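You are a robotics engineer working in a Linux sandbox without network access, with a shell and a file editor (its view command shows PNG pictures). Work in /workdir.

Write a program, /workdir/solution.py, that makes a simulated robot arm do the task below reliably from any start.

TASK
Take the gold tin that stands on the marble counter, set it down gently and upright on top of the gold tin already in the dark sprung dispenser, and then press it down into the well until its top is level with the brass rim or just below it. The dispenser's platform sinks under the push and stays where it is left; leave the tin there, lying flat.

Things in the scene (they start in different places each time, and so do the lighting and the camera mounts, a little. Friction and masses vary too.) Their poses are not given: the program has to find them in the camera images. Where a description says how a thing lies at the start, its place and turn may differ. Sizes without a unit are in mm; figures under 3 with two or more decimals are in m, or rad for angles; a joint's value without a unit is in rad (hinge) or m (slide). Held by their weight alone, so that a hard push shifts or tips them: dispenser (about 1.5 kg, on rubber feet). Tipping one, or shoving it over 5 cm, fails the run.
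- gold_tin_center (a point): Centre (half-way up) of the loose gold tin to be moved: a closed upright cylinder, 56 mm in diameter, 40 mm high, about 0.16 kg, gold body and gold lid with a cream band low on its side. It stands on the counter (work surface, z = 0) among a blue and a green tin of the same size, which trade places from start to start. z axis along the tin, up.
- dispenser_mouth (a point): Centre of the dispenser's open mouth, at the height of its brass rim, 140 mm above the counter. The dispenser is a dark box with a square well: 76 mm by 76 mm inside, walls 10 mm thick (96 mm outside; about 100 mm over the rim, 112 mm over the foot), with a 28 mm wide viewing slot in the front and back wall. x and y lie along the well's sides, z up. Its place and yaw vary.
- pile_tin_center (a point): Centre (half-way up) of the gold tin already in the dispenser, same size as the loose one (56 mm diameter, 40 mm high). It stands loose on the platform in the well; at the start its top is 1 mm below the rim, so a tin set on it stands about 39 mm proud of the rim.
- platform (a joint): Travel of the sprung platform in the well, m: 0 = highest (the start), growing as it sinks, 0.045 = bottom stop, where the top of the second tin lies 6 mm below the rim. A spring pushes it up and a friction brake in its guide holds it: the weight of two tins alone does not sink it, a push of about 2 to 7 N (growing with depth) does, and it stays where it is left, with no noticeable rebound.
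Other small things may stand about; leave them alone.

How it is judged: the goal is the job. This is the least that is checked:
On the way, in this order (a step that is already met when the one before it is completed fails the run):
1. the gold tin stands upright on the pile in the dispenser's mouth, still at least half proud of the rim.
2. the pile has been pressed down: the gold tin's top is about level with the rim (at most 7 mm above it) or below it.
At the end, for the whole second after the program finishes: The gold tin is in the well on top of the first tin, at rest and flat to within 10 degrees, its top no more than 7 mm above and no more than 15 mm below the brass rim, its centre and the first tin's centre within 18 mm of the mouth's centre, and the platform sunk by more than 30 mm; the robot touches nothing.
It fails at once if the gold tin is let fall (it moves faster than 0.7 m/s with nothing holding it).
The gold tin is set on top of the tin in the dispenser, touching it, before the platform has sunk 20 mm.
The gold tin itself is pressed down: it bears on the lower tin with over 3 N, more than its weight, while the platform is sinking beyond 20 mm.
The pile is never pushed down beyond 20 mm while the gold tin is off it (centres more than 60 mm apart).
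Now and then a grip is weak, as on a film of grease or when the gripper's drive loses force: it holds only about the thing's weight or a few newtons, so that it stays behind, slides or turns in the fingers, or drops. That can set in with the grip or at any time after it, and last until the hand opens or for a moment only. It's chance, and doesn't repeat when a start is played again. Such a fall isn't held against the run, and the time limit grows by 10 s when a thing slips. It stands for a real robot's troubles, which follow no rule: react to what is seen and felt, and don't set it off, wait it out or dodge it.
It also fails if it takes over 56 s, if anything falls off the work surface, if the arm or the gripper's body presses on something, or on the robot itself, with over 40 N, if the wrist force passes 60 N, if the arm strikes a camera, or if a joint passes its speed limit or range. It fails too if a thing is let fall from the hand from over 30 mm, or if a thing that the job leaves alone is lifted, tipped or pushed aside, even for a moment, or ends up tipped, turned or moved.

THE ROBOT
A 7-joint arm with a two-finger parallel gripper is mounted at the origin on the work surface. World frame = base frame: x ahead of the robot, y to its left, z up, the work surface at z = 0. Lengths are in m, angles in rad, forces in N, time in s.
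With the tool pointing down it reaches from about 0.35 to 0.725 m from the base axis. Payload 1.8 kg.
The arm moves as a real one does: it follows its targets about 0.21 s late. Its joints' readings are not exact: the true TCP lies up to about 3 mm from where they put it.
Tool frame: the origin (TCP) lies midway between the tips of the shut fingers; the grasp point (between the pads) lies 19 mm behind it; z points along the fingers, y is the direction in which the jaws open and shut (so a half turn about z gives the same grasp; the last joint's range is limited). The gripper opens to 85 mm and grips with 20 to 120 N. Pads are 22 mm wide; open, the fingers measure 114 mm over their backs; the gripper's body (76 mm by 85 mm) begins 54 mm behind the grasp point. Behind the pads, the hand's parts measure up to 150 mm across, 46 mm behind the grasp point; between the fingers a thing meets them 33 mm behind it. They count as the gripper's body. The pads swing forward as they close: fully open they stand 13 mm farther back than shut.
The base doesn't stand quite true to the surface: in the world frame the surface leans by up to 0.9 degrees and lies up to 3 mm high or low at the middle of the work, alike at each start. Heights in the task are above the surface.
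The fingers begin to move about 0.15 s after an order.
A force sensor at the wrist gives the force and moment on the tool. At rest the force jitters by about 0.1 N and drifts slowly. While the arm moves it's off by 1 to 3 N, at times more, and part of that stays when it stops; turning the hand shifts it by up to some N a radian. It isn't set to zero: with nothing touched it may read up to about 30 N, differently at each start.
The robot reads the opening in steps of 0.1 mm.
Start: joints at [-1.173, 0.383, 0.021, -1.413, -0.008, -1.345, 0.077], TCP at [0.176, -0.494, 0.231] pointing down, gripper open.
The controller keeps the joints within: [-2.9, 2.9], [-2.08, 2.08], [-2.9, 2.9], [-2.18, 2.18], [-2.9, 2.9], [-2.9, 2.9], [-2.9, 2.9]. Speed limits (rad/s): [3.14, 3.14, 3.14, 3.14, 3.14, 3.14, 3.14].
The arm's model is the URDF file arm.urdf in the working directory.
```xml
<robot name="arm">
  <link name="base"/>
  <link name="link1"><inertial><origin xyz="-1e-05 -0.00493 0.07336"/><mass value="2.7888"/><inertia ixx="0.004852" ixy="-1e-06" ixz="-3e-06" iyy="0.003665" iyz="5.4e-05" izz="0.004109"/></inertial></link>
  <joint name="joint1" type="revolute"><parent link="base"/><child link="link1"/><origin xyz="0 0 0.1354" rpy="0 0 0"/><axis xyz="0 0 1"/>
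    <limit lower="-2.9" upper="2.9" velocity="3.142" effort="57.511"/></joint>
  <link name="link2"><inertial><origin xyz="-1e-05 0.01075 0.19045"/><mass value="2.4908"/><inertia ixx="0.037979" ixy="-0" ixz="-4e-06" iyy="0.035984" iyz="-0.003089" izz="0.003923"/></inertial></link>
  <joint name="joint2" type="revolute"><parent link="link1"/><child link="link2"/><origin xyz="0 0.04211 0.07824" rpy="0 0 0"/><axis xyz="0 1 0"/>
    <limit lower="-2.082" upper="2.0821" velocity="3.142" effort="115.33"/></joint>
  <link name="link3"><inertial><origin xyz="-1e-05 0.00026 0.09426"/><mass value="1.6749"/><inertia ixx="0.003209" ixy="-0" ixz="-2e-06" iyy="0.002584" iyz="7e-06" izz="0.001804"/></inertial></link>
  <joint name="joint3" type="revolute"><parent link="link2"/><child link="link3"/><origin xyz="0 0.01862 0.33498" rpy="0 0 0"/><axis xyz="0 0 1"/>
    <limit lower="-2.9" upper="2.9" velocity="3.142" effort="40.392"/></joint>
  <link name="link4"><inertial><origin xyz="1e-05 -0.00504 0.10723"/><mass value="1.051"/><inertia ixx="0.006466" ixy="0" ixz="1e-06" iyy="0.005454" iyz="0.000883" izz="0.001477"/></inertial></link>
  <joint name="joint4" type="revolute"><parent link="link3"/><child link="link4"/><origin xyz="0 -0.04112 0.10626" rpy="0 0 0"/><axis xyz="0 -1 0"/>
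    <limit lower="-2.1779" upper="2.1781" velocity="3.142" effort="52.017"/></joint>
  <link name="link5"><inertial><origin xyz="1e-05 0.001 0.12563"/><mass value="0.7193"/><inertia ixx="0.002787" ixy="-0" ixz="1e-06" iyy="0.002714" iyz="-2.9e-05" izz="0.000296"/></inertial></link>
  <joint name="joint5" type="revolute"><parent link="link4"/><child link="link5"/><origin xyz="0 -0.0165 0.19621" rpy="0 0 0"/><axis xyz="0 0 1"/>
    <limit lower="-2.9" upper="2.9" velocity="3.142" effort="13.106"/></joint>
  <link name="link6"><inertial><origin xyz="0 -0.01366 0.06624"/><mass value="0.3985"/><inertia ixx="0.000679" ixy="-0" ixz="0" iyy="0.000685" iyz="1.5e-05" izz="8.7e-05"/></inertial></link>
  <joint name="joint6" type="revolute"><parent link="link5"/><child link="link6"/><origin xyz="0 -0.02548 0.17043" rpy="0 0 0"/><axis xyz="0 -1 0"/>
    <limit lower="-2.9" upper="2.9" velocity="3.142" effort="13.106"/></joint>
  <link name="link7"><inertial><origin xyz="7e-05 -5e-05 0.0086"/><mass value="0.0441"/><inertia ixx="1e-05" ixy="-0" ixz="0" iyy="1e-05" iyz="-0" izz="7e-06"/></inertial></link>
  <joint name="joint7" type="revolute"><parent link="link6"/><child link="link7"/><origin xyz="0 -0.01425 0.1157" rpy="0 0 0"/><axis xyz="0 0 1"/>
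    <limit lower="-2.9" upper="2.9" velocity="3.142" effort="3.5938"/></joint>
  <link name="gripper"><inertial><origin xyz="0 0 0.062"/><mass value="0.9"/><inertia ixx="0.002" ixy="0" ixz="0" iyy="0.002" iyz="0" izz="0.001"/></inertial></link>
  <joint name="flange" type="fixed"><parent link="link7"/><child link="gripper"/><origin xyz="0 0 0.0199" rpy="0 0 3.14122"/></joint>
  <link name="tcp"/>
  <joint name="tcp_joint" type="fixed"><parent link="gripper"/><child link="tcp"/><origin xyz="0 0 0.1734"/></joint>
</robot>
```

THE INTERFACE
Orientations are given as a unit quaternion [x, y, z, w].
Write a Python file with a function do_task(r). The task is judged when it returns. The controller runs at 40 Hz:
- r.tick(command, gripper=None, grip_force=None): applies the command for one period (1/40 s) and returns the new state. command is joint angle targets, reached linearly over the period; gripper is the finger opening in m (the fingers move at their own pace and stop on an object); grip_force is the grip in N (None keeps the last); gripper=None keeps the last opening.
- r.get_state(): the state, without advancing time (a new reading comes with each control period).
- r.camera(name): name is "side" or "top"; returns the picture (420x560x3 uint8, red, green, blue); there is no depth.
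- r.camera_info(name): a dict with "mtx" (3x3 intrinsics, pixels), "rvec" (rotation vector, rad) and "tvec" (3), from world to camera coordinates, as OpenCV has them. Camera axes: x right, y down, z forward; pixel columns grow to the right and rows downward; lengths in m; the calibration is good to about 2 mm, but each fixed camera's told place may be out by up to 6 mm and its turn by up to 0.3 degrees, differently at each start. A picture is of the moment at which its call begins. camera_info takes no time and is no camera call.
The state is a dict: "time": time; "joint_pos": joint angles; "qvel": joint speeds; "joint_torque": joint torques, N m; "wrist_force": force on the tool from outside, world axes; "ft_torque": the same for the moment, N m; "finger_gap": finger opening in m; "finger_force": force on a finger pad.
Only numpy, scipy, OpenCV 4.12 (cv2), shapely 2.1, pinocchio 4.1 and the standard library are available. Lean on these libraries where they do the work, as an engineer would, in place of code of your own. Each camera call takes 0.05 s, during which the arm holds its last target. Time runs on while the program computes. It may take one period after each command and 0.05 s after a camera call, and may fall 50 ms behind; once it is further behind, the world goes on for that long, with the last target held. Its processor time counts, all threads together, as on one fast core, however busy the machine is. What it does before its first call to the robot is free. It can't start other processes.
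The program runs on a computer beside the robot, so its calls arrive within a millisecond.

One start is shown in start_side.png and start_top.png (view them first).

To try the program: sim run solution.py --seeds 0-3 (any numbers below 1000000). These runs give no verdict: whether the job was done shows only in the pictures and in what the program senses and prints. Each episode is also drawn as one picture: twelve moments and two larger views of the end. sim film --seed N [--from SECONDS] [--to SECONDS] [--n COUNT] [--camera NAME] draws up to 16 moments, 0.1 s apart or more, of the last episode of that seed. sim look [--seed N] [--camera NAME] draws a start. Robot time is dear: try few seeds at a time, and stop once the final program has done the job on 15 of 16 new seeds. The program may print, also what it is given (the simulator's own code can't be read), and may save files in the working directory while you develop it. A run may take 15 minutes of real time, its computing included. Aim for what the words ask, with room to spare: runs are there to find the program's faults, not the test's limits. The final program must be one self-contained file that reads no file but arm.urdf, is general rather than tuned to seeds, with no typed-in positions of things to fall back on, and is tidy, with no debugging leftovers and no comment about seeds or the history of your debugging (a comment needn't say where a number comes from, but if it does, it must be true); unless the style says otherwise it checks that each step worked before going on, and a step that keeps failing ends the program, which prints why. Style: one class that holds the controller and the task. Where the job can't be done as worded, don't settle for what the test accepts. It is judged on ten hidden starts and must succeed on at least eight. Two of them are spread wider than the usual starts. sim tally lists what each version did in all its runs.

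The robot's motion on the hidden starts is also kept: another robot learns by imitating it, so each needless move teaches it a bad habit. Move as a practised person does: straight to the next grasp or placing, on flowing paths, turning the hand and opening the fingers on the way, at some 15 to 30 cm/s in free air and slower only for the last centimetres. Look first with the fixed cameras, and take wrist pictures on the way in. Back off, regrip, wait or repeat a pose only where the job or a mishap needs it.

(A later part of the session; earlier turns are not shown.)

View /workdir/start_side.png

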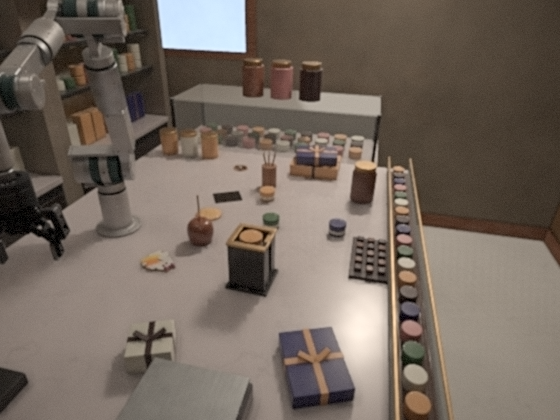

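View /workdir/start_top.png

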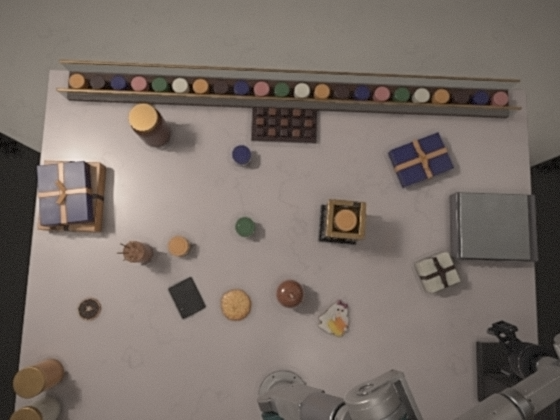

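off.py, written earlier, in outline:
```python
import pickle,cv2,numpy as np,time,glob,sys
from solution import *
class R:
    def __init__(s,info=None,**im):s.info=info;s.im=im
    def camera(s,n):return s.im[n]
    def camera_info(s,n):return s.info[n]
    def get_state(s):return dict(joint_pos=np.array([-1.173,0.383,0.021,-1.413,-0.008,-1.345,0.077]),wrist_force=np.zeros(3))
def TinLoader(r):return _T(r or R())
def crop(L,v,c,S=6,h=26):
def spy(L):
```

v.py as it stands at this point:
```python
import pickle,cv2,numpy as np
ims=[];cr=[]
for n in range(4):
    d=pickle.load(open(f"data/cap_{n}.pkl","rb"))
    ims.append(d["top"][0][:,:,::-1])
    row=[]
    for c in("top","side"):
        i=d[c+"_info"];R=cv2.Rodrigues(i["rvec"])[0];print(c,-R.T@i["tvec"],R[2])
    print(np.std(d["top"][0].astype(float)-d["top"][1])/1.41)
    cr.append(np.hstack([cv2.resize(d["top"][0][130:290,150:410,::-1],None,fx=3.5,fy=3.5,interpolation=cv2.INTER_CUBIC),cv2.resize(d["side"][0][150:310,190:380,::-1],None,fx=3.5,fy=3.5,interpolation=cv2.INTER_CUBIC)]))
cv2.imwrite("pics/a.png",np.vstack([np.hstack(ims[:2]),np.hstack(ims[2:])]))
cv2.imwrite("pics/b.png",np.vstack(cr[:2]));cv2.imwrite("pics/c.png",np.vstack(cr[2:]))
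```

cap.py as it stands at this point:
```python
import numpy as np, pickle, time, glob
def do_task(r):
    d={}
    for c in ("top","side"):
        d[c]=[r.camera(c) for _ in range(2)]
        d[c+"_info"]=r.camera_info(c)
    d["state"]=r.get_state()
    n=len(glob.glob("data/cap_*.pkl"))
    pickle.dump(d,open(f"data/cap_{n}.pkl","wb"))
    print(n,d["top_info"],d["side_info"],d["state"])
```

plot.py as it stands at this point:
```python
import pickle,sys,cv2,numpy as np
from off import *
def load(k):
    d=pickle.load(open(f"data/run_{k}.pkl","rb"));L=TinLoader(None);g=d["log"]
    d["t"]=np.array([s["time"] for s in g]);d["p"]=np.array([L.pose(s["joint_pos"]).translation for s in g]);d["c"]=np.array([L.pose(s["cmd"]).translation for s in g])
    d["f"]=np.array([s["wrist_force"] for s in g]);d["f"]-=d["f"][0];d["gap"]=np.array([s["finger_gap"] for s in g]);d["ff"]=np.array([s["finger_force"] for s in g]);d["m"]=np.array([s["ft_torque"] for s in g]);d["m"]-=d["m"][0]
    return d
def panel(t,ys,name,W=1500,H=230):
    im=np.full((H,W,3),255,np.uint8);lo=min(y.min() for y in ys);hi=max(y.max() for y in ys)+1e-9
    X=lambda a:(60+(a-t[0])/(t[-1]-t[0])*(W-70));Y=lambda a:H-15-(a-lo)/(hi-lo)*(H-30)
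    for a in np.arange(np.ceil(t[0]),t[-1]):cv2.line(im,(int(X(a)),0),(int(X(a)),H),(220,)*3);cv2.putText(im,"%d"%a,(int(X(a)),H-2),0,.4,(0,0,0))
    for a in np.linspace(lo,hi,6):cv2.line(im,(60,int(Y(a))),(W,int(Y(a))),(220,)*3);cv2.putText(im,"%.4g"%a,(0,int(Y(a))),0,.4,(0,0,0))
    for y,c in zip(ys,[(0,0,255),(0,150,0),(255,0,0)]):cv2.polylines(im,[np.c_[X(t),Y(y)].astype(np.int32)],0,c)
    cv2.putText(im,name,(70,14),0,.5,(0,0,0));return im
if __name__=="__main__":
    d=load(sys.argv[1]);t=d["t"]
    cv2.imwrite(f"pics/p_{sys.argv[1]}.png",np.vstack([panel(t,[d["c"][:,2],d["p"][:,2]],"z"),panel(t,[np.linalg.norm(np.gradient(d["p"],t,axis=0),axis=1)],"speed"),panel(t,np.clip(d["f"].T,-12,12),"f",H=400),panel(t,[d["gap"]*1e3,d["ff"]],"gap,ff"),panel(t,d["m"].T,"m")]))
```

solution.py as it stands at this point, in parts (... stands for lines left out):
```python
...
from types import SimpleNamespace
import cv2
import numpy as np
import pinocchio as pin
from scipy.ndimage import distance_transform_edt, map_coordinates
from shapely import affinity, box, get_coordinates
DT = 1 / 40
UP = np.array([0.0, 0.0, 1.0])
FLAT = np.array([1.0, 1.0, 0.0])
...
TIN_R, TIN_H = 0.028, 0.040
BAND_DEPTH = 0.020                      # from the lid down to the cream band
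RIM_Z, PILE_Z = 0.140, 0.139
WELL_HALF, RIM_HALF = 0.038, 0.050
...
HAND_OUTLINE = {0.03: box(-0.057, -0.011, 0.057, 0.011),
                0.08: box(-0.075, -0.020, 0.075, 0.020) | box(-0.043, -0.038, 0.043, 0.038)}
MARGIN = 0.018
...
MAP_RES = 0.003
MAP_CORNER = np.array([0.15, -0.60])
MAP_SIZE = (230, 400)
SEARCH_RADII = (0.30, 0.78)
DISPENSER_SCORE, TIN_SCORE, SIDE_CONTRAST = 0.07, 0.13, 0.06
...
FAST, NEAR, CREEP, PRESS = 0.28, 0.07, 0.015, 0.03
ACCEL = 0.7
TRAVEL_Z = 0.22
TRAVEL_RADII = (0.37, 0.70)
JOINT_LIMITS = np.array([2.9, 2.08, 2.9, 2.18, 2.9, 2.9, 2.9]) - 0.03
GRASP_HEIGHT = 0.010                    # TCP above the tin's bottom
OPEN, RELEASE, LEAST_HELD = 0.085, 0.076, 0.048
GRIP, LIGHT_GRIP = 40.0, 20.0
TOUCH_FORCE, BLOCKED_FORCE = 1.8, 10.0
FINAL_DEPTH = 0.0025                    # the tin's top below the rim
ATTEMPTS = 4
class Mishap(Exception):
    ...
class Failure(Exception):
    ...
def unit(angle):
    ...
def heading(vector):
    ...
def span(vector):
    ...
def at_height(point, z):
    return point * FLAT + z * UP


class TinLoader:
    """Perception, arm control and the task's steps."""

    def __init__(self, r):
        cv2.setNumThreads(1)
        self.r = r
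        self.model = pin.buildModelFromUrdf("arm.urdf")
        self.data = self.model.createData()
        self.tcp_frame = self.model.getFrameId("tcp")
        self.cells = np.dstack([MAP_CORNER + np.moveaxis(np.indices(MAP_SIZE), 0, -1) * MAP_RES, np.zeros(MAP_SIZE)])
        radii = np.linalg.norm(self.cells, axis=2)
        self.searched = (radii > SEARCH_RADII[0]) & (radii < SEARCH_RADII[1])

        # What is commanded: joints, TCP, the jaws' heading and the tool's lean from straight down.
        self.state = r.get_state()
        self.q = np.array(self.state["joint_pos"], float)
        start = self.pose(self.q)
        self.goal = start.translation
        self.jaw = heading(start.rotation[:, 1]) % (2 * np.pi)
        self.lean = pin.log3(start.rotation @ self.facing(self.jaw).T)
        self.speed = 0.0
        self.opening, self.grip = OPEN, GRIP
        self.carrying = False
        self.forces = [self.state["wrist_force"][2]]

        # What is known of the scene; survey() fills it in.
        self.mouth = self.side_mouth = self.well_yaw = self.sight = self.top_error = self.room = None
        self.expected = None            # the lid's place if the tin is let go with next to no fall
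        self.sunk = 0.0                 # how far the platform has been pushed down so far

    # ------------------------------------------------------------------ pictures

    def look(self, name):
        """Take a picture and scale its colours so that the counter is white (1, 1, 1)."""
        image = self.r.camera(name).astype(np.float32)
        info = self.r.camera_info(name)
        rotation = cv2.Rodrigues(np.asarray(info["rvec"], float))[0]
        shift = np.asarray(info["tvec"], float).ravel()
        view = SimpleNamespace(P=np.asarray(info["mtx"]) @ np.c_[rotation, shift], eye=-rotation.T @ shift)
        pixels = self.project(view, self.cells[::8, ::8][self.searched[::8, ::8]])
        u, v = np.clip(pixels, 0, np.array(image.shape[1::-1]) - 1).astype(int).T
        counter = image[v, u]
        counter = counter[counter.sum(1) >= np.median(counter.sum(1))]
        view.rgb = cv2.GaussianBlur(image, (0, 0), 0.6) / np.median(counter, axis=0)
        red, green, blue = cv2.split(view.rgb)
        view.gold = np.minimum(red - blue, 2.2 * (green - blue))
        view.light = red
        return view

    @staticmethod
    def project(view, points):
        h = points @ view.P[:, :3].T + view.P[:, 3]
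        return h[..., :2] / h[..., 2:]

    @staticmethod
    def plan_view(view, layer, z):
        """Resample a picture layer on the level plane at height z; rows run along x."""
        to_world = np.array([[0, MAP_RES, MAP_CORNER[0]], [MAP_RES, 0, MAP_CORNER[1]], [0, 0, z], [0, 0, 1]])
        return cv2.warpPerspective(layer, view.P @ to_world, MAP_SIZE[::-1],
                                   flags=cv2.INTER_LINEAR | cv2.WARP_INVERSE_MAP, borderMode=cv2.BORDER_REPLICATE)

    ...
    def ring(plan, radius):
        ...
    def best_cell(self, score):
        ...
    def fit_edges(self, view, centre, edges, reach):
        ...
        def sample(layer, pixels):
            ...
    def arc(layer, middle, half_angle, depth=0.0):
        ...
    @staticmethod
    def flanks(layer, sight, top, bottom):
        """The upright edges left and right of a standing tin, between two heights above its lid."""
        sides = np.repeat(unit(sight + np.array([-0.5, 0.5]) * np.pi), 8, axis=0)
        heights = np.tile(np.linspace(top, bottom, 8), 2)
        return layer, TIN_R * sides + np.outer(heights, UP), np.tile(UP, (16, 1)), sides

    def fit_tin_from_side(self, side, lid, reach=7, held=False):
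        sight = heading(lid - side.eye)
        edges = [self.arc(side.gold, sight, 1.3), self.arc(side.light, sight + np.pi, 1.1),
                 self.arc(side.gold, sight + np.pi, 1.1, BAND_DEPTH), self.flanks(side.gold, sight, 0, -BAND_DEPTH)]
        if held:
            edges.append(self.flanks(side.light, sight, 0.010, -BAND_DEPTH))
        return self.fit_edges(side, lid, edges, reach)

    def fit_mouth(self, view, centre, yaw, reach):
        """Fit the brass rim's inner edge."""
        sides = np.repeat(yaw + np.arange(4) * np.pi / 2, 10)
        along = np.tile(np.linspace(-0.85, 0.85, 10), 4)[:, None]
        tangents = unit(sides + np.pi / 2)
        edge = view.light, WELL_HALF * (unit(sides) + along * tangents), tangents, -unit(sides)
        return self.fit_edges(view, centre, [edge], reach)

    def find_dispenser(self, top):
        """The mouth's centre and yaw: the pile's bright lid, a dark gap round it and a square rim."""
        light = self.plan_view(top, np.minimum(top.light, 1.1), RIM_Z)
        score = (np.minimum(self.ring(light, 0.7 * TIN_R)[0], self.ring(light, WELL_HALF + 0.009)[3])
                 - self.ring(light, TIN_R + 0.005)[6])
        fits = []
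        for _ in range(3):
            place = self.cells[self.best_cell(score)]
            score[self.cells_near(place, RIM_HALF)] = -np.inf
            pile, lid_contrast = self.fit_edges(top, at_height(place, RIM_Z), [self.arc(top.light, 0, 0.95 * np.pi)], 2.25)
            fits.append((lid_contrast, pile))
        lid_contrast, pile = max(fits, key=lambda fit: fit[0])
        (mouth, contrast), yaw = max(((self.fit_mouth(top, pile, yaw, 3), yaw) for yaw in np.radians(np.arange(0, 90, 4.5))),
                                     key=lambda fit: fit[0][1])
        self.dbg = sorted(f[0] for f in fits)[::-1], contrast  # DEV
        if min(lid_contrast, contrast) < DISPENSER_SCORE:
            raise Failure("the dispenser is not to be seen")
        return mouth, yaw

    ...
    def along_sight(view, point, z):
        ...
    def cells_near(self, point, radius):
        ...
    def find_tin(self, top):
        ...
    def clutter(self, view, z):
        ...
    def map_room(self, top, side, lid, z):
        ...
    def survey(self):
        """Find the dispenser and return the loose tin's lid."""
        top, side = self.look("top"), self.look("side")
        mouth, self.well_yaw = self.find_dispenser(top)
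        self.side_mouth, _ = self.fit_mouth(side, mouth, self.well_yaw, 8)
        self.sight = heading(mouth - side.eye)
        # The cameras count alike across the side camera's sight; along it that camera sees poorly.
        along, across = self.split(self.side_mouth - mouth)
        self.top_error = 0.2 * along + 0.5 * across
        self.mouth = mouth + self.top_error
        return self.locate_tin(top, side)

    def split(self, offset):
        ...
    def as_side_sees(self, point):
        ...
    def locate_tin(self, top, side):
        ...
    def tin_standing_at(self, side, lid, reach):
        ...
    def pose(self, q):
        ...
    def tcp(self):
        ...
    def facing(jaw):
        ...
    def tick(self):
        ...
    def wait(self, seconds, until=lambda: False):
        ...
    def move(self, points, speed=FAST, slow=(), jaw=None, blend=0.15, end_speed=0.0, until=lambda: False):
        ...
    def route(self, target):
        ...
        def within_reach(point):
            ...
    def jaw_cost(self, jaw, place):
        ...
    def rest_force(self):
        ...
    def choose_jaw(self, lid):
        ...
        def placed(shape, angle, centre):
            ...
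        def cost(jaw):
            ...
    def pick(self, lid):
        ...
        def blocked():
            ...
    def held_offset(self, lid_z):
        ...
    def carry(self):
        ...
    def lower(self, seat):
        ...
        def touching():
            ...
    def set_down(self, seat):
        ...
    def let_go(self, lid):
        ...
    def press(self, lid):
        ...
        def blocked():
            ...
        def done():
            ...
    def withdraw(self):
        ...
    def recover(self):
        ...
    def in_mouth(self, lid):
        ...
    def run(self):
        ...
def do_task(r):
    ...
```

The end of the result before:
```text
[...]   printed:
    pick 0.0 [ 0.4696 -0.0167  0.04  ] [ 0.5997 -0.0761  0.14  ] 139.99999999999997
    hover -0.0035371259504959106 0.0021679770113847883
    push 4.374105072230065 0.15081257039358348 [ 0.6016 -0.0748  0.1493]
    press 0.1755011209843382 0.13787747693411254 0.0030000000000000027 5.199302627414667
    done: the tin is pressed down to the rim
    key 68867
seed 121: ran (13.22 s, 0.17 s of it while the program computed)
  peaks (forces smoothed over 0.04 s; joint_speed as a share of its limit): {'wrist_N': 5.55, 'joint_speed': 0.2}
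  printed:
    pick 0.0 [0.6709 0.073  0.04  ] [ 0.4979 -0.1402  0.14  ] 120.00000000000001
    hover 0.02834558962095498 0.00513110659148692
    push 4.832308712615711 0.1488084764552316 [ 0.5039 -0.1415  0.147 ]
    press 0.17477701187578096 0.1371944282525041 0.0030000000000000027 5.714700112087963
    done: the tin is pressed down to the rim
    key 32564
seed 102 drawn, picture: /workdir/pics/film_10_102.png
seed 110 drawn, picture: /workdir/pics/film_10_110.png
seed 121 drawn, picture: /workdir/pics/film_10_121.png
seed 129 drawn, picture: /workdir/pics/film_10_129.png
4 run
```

```bash
cd /workdir; python plot.py 37280; cat > rep.py <<'E'
from plot import *
rows=[]
for k in sys.argv[1:]:
    d=load(k);P=d["pics"];r=R(d["info"],top=P[0][2],side=P[1][2]);L=TinLoader(r);o=spy(L);lid=L.survey();row=[x[0] for x in o[-3:]];o.clear()
    S=[p for p in P[2:] if p[0]=="side"]
    held=[p for p in S if .05<p[1]["finger_gap"]<.058 and p[1]["finger_force"]>0]
    if held and S[-1][1]["finger_gap"]<.01:
        r.im["side"]=held[-1][2];L.state=held[-1][1];L.held_offset(L.tcp[2]+.03)
        r.im["side"]=S[-2][2];v=L.look("side");p,c=L.fit_tin_from_side(v,at_height(L.side_mouth,.176),5)
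        print(k,"standing offset mm",(p-L.side_mouth)[:2]*1e3,"%.3f"%c)
        r.im["side"]=S[-1][2];v=L.look("side");row+=[x[0] for x in o]+[crop(L,v,L.side_mouth)]
    while len(row)<6:row.append(row[0]*0)
    row=np.hstack(row);cv2.putText(row,k,(200,20),0,.6,(0,0,255));rows.append(row)
im=np.vstack(rows);cv2.imwrite("pics/a.png",cv2.resize(im,None,fx=.75,fy=.75,interpolation=cv2.INTER_AREA))
E
python rep.py 37280 53362 68867 32564; sim film --seed 102 --from 3.6 --to 5.1 --n 6
```

View /workdir/pics/a.png

View /workdir/pics/p_37280.png

View /workdir/pics/film_10_102.png

```text
53362 standing offset mm [0.186  0.7202] 0.094
68867 standing offset mm [-0.1032  3.1527] 0.087
32564 standing offset mm [ 6.629 -5.138] 0.067
picture: /workdir/pics/part_0_102.png
```

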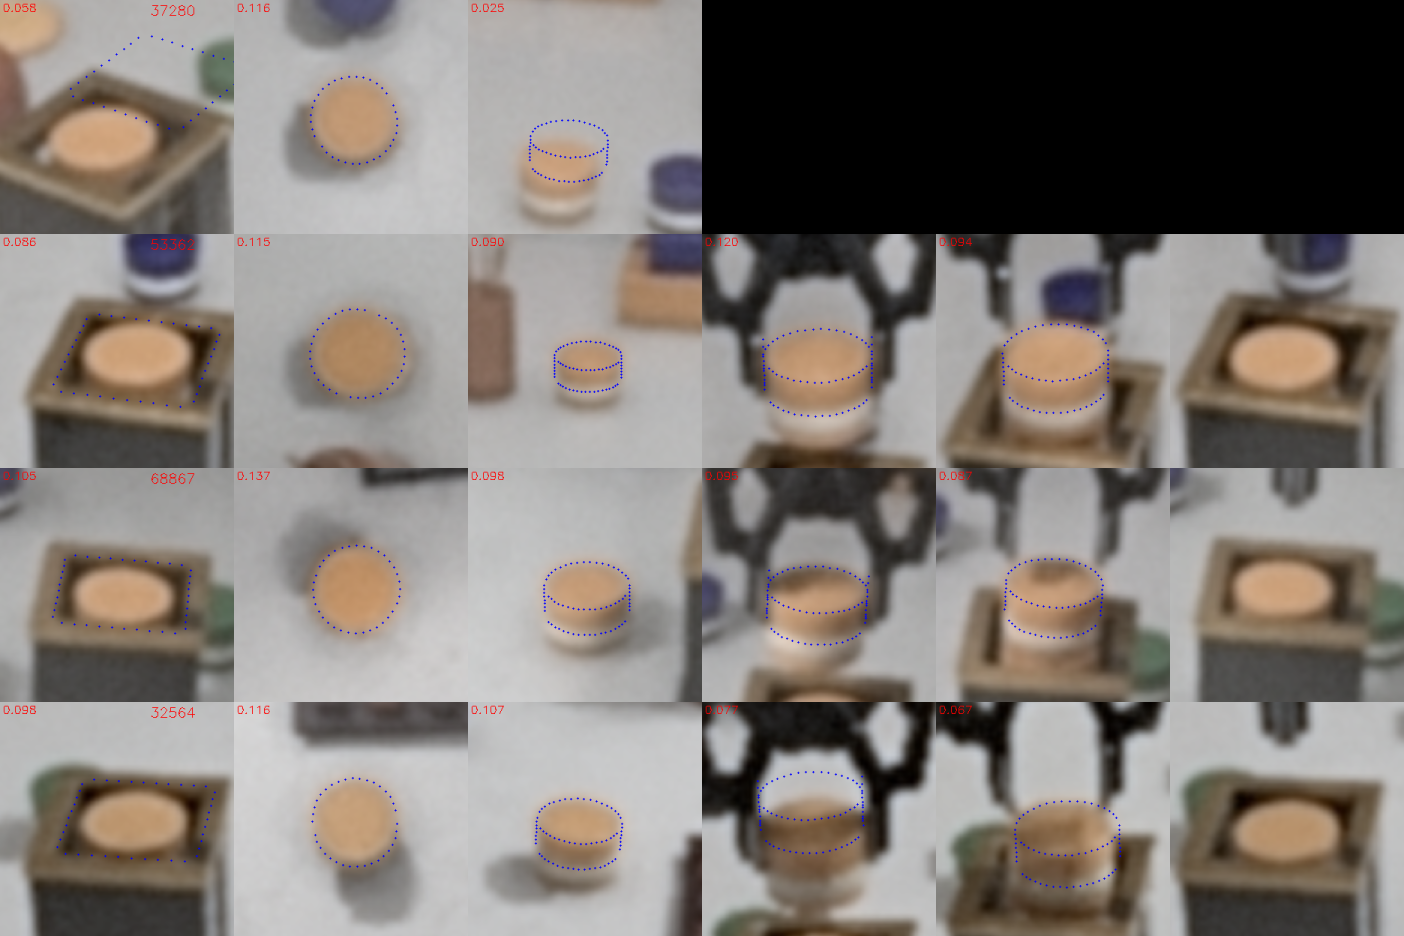

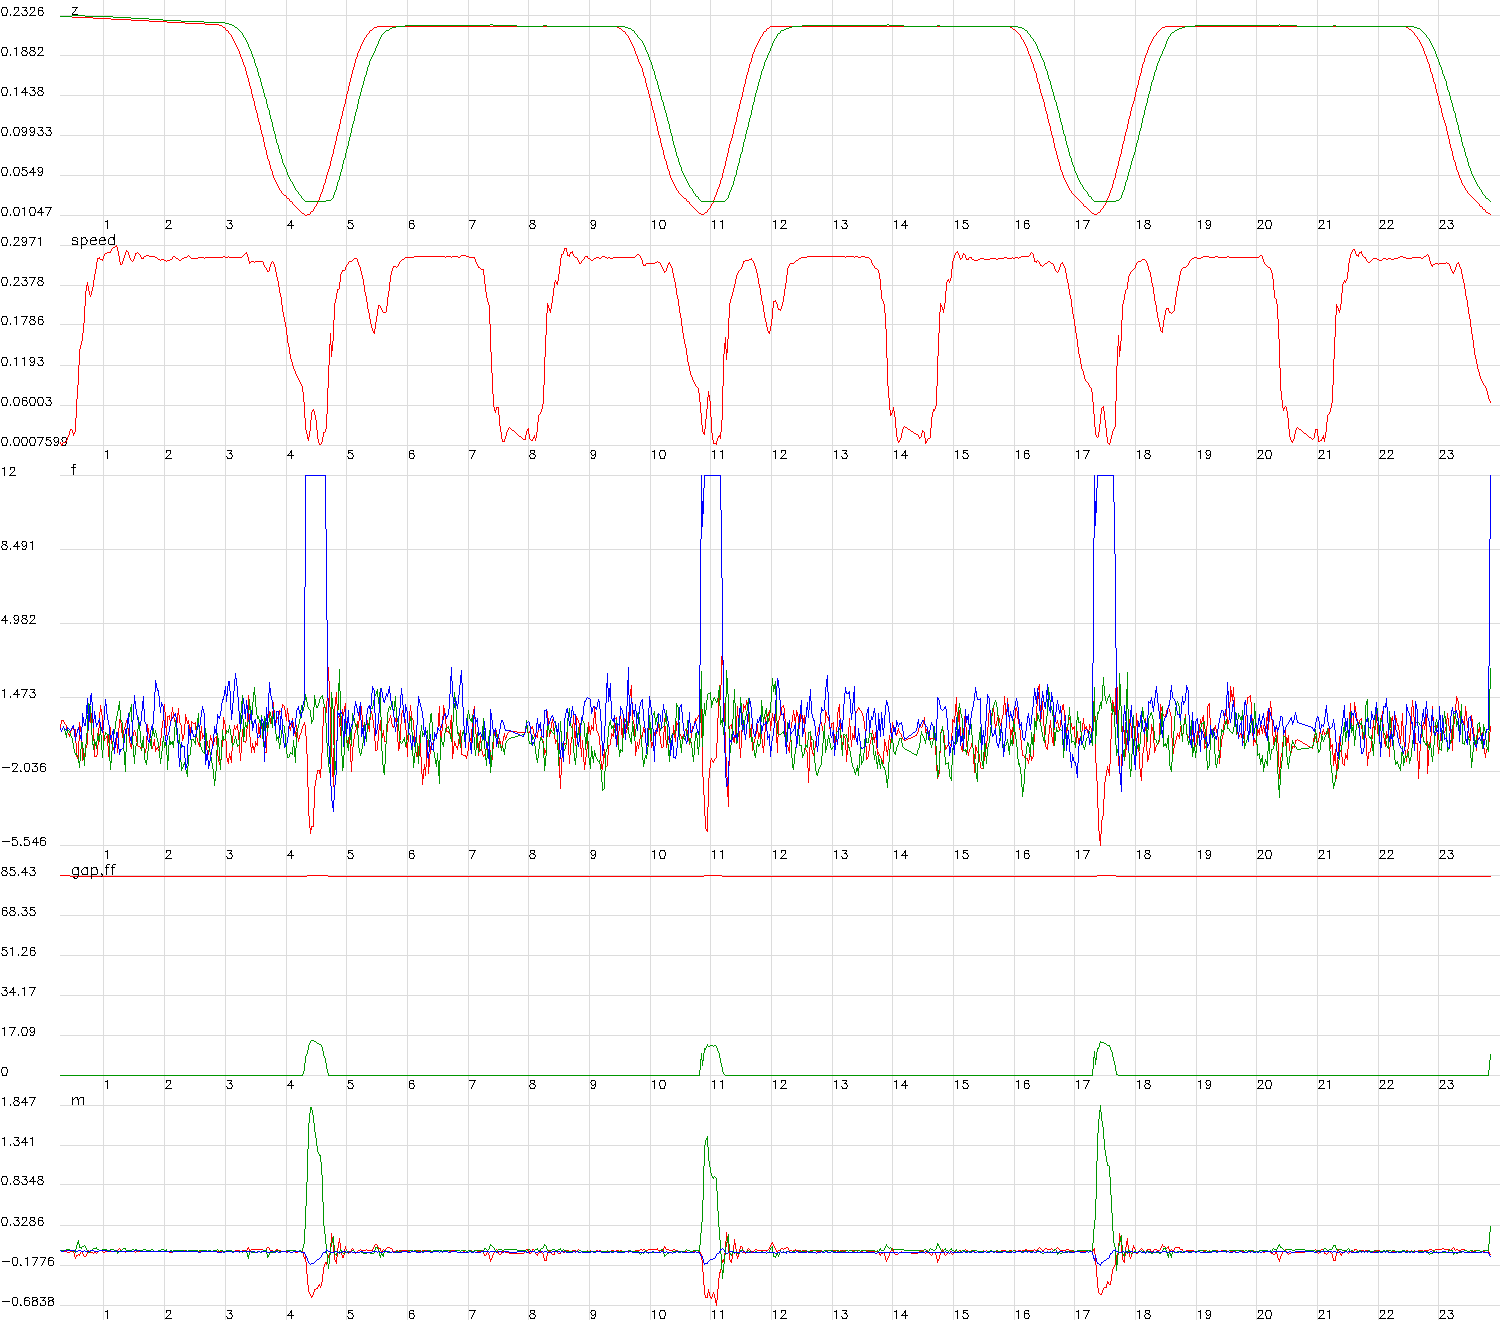

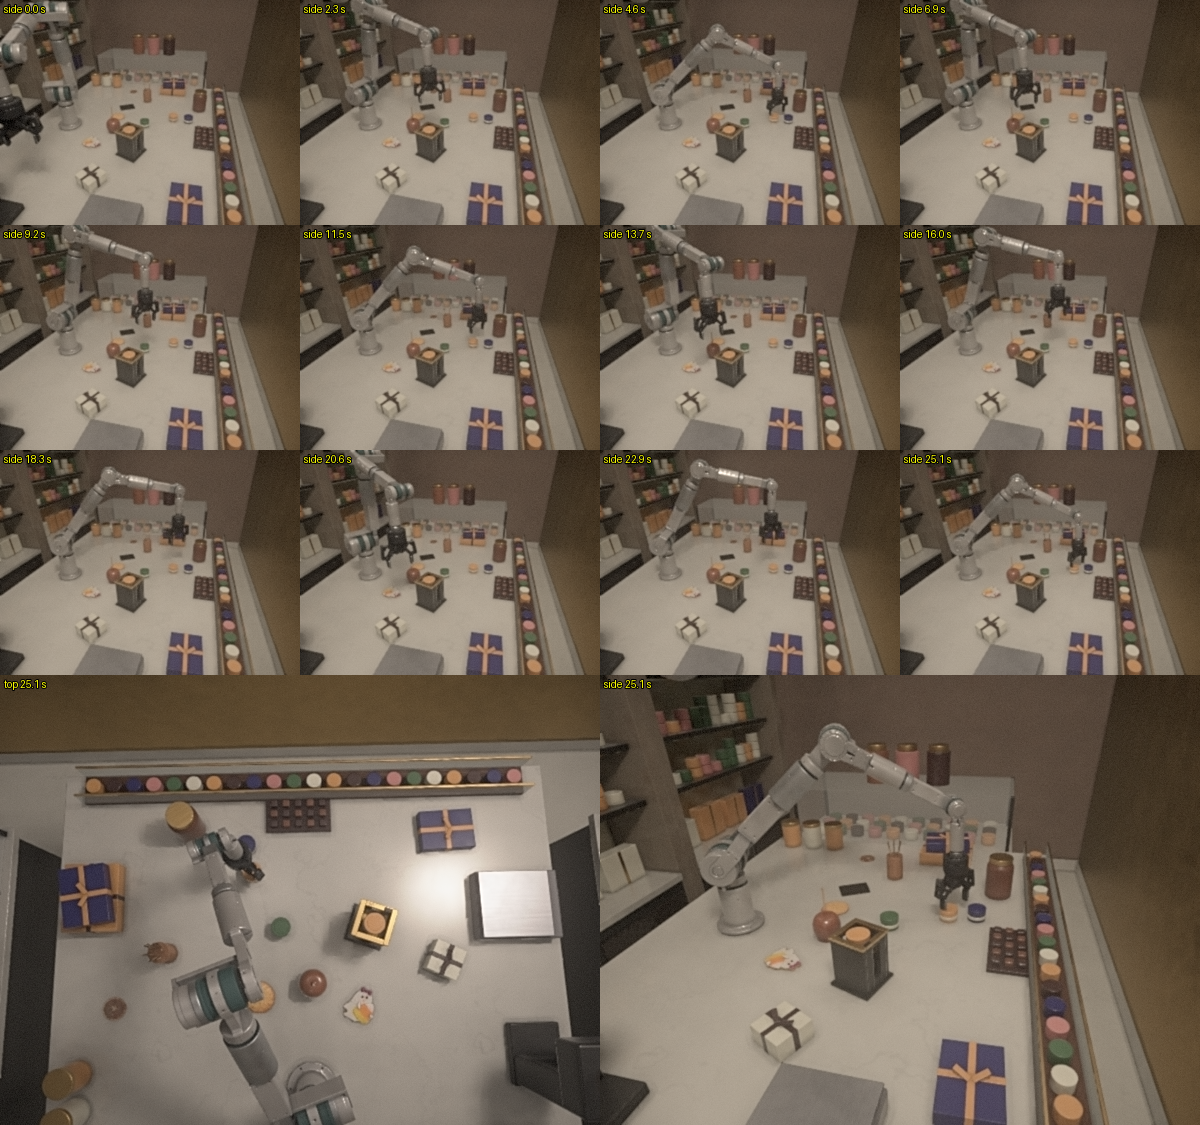

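```bash
cd /workdir; sim run cap.py --seeds 200-211 | grep -c ran; python - <<'E'
s=open("solution.py").read()
a=s.index("    def fit_tin_from_side(");b=s.index("    def find_dispenser")
s=s[:a]+'''    @staticmethod
    def rim(layer, yaw, centre=0.0):
        """The brass rim's inner edge."""
        sides = np.repeat(yaw + np.arange(4) * np.pi / 2, 10)
        along = np.tile(np.linspace(-0.85, 0.85, 10), 4)[:, None]
        tangents = unit(sides + np.pi / 2)
        return layer, centre + WELL_HALF * (unit(sides) + along * tangents), tangents, -unit(sides)

    def fit_tin_from_side(self, side, lid, reach, held=False):
        """Fit the gold part of a standing tin, and for a held one the dark fingers beside it."""
        sight = heading(lid - side.eye)
        edges = [self.arc(side.hue, sight, 1.3), self.arc(side.hue, sight + np.pi, 1.1, BAND_DEPTH),
                 self.flanks(side.hue, sight, 0, -BAND_DEPTH)]
        if held:
            edges.append(self.flanks(side.light, sight, 0.004, -BAND_DEPTH))
        return self.fit_edges(side, lid, edges, reach)

'''+s[b:]
s=s.replace("        view.light = red\n","        view.hue = view.gold / (red + 0.15)             # much the same in light and shade\n        view.light = red\n")
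a=s.index("        fits = []\n");b=s.index("    @staticmethod\n    def along_sight")
s=s[:a]+'''        lid, fits = self.arc(top.light, 0, 0.95 * np.pi), []
        for _ in range(3):
            place = self.cells[self.best_cell(score)]
            score[self.cells_near(place, RIM_HALF)] = -np.inf
            fits.append(self.fit_edges(top, at_height(place, PILE_Z), [lid], 2.25))
        pile, lid_contrast = max(fits, key=lambda fit: fit[1])
        yaws = np.radians(np.arange(0, 90, 4.5))
        fits = [self.fit_edges(top, at_height(pile, RIM_Z), [self.rim(top.light, yaw)], 3) for yaw in yaws]
        (mouth, contrast), yaw = max(zip(fits, yaws), key=lambda pair: pair[0][1])
        if min(lid_contrast, contrast) < DISPENSER_SCORE:
            raise Failure("the dispenser is not to be seen")
        return mouth, yaw, pile

'''+s[b:]
s=s.replace("The mouth's centre and yaw: the pile's bright lid, a dark gap round it and a square rim.","The mouth's centre, its yaw and the pile's lid: a bright disc in a dark gap in a square rim.")
s=s.replace('''        mouth, self.well_yaw = self.find_dispenser(top)
        self.side_mouth, _ = self.fit_mouth(side, mouth, self.well_yaw, 8)
        self.sight = heading(mouth - side.eye)
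''','''        mouth, self.well_yaw, pile = self.find_dispenser(top)
        self.sight = heading(mouth - side.eye)
        edges = [self.arc(side.light, self.sight, np.pi / 2), self.arc(side.light, self.sight + np.pi, np.pi / 2),
                 self.rim(side.light, self.well_yaw, mouth - pile)]
        seen, contrast = self.fit_edges(side, pile, edges, 7.5)
        if contrast < DISPENSER_SCORE:
            raise Failure("the side camera does not show the dispenser where the top camera does")
        self.side_mouth = mouth + seen - pile
''')
open("solution.py","w").write(s)
E
cat > caps.py <<'E'
from off import *
rows=[];maps=[]
D=[pickle.load(open(f,"rb")) for f in sorted(glob.glob("data/cap_*.pkl"))]
RS=[R({n:d[n+"_info"] for n in("top","side")},top=d["top"][0],side=d["side"][0]) for d in D]
for k in (37280,53362,68867,32564):
    d=pickle.load(open(f"data/run_{k}.pkl","rb"));RS.append(R(d["info"],top=d["pics"][0][2],side=d["pics"][1][2]))
for r in RS:
    L=TinLoader(r);o=spy(L);lid=L.survey();j=L.choose_jaw(lid)
    print(lid,(L.side_mouth-L.mouth+L.top_error)[:2]*1e3,(o[-1][1]-o[-2][1])[:2]*1e3,round(np.degrees(j-L.sight)),[round(float(x[2]),3) for x in o[-3:]],np.array(L.dbg2[:2]))
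    rows.append(np.hstack([o[-3][0],o[-1][0]]))
    top=L.look("top");im=r.im["top"][:,:,::-1].copy()
    for z,col in((.03,(0,255,255)),(.08,(255,0,255))):
        for c in cv2.findContours((L.room[z]==0).astype(np.uint8),cv2.RETR_EXTERNAL,cv2.CHAIN_APPROX_NONE)[0]:
            cv2.polylines(im,[np.rint(L.project(top,L.cells[c[:,0,1],c[:,0,0]]+z*UP)).astype(np.int32)],1,col)
        c=get_coordinates(affinity.rotate(HAND_OUTLINE[z],j,(0,0),use_radians=True))+(lid-L.top_error)[:2];cv2.polylines(im,[L.project(top,np.c_[c,np.full(len(c),z)]).astype(np.int32)],1,(255,0,0))
    maps.append(im[100:320,100:420])
g=lambda t,n:np.vstack([np.hstack(t[i:i+n]) for i in range(0,len(t),n)])
cv2.imwrite("pics/b.png",cv2.resize(g(rows,4),None,fx=.7,fy=.7,interpolation=cv2.INTER_AREA));cv2.imwrite("pics/c.png",g(maps,5))
E
python caps.py; python rep.py 31113 51306 53362 68867 32564
```

View /workdir/pics/a.png

View /workdir/pics/b.png

View /workdir/pics/c.png

```text
12
[0.5528 0.0473 0.04  ] [3.3525 0.3061] [ 2.2132 -3.3476] 90 [0.206, 0.129, 0.105] [0.2909 0.0937]
[0.6172 0.0747 0.04  ] [3.0542 2.1919] [0.0162 7.4897] 90 [0.236, 0.126, 0.088] [0.2907 0.0719]
[0.4271 0.2539 0.04  ] [ 3.091  -0.0795] [2.5932 2.1202] 90 [0.186, 0.122, 0.104] [0.2964 0.0673]
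[0.5654 0.1253 0.04  ] [ 2.4161 -0.866 ] [ 0.5965 -4.1285] 110 [0.14, 0.12, 0.076] [0.2601 0.0526]
[0.4423 0.3754 0.04  ] [8.4455 3.0198] [6.8164 7.9688] 80 [0.156, 0.108, 0.088] [0.2498 0.0695]
[0.4527 0.0189 0.04  ] [ 4.6864 14.8986] [ 2.319  20.3914] 120 [0.15, 0.113, 0.043] [0.2599 0.0629]
[0.4195 0.2266 0.04  ] [-5.0512 19.186 ] [-6.4148 24.6859] 90 [0.157, 0.13, 0.099] [0.2924 0.0557]
[0.6289 0.2298 0.04  ] [0.7353 9.3389] [-1.6318 20.8428] 80 [0.187, 0.128, 0.094] [0.2707 0.094 ]
[0.4631 0.1274 0.04  ] [  7.5754 -14.149 ] [  8.5131 -13.9902] 90 [0.183, 0.129, 0.101] [0.2953 0.0775]
[0.6216 0.3259 0.04  ] [-4.3851 -3.2027] [-7.8413  3.4655] 60 [0.231, 0.125, 0.09] [0.2722 0.0532]
[0.653 0.233 0.04 ] [-0.3949 13.9502] [-2.0527 22.4613] 90 [0.226, 0.124, 0.09] [0.2686 0.0629]
[0.5712 0.2326 0.04  ] [ 2.6842 -3.7804] [ 3.7385 -0.394 ] 90 [0.19, 0.122, 0.105] [0.2696 0.0831]
[ 0.6228 -0.0183  0.04  ] [6.7266 3.4969] [5.7849 9.5328] 90 [0.173, 0.126, 0.071] [0.2717 0.0792]
[0.476  0.1854 0.04  ] [6.7768 6.1005] [ 4.6834 15.5316] 90 [0.13, 0.135, 0.107] [0.3283 0.064 ]
[0.5988 0.1588 0.04  ] [-1.6886  4.0306] [-4.563  11.2766] 90 [0.151, 0.125, 0.113] [0.2835 0.0852]
[0.5253 0.1884 0.04  ] [ 2.3486 -3.2347] [-0.2804  4.7902] 130 [0.193, 0.135, 0.101] [0.3255 0.0767]
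[0.6116 0.1812 0.04  ] [ -1.547  -17.1782] [ -4.3619 -17.7899] 110 [0.119, 0.116, 0.099] [0.2443 0.0578]
[0.4482 0.398  0.04  ] [11.4153 -1.5527] [12.7831 -2.6052] 150 [0.155, 0.115, 0.105] [0.2418 0.0473]
[ 0.4698 -0.0165  0.04  ] [ 2.2583 -4.0412] [2.1361 0.0133] 140 [0.167, 0.137, 0.099] [0.3164 0.0701]
[0.6707 0.0724 0.04  ] [7.5051 3.5425] [ 3.2155 11.2123] 120 [0.164, 0.116, 0.105] [0.2376 0.0366]
31113 standing offset mm [3.906  3.1742] 0.064
51306 standing offset mm [0.538  1.6751] 0.084
53362 standing offset mm [0.9785 6.3838] 0.096
68867 standing offset mm [0.417  4.8862] 0.080
32564 standing offset mm [-1.415  -3.1273] 0.074
```

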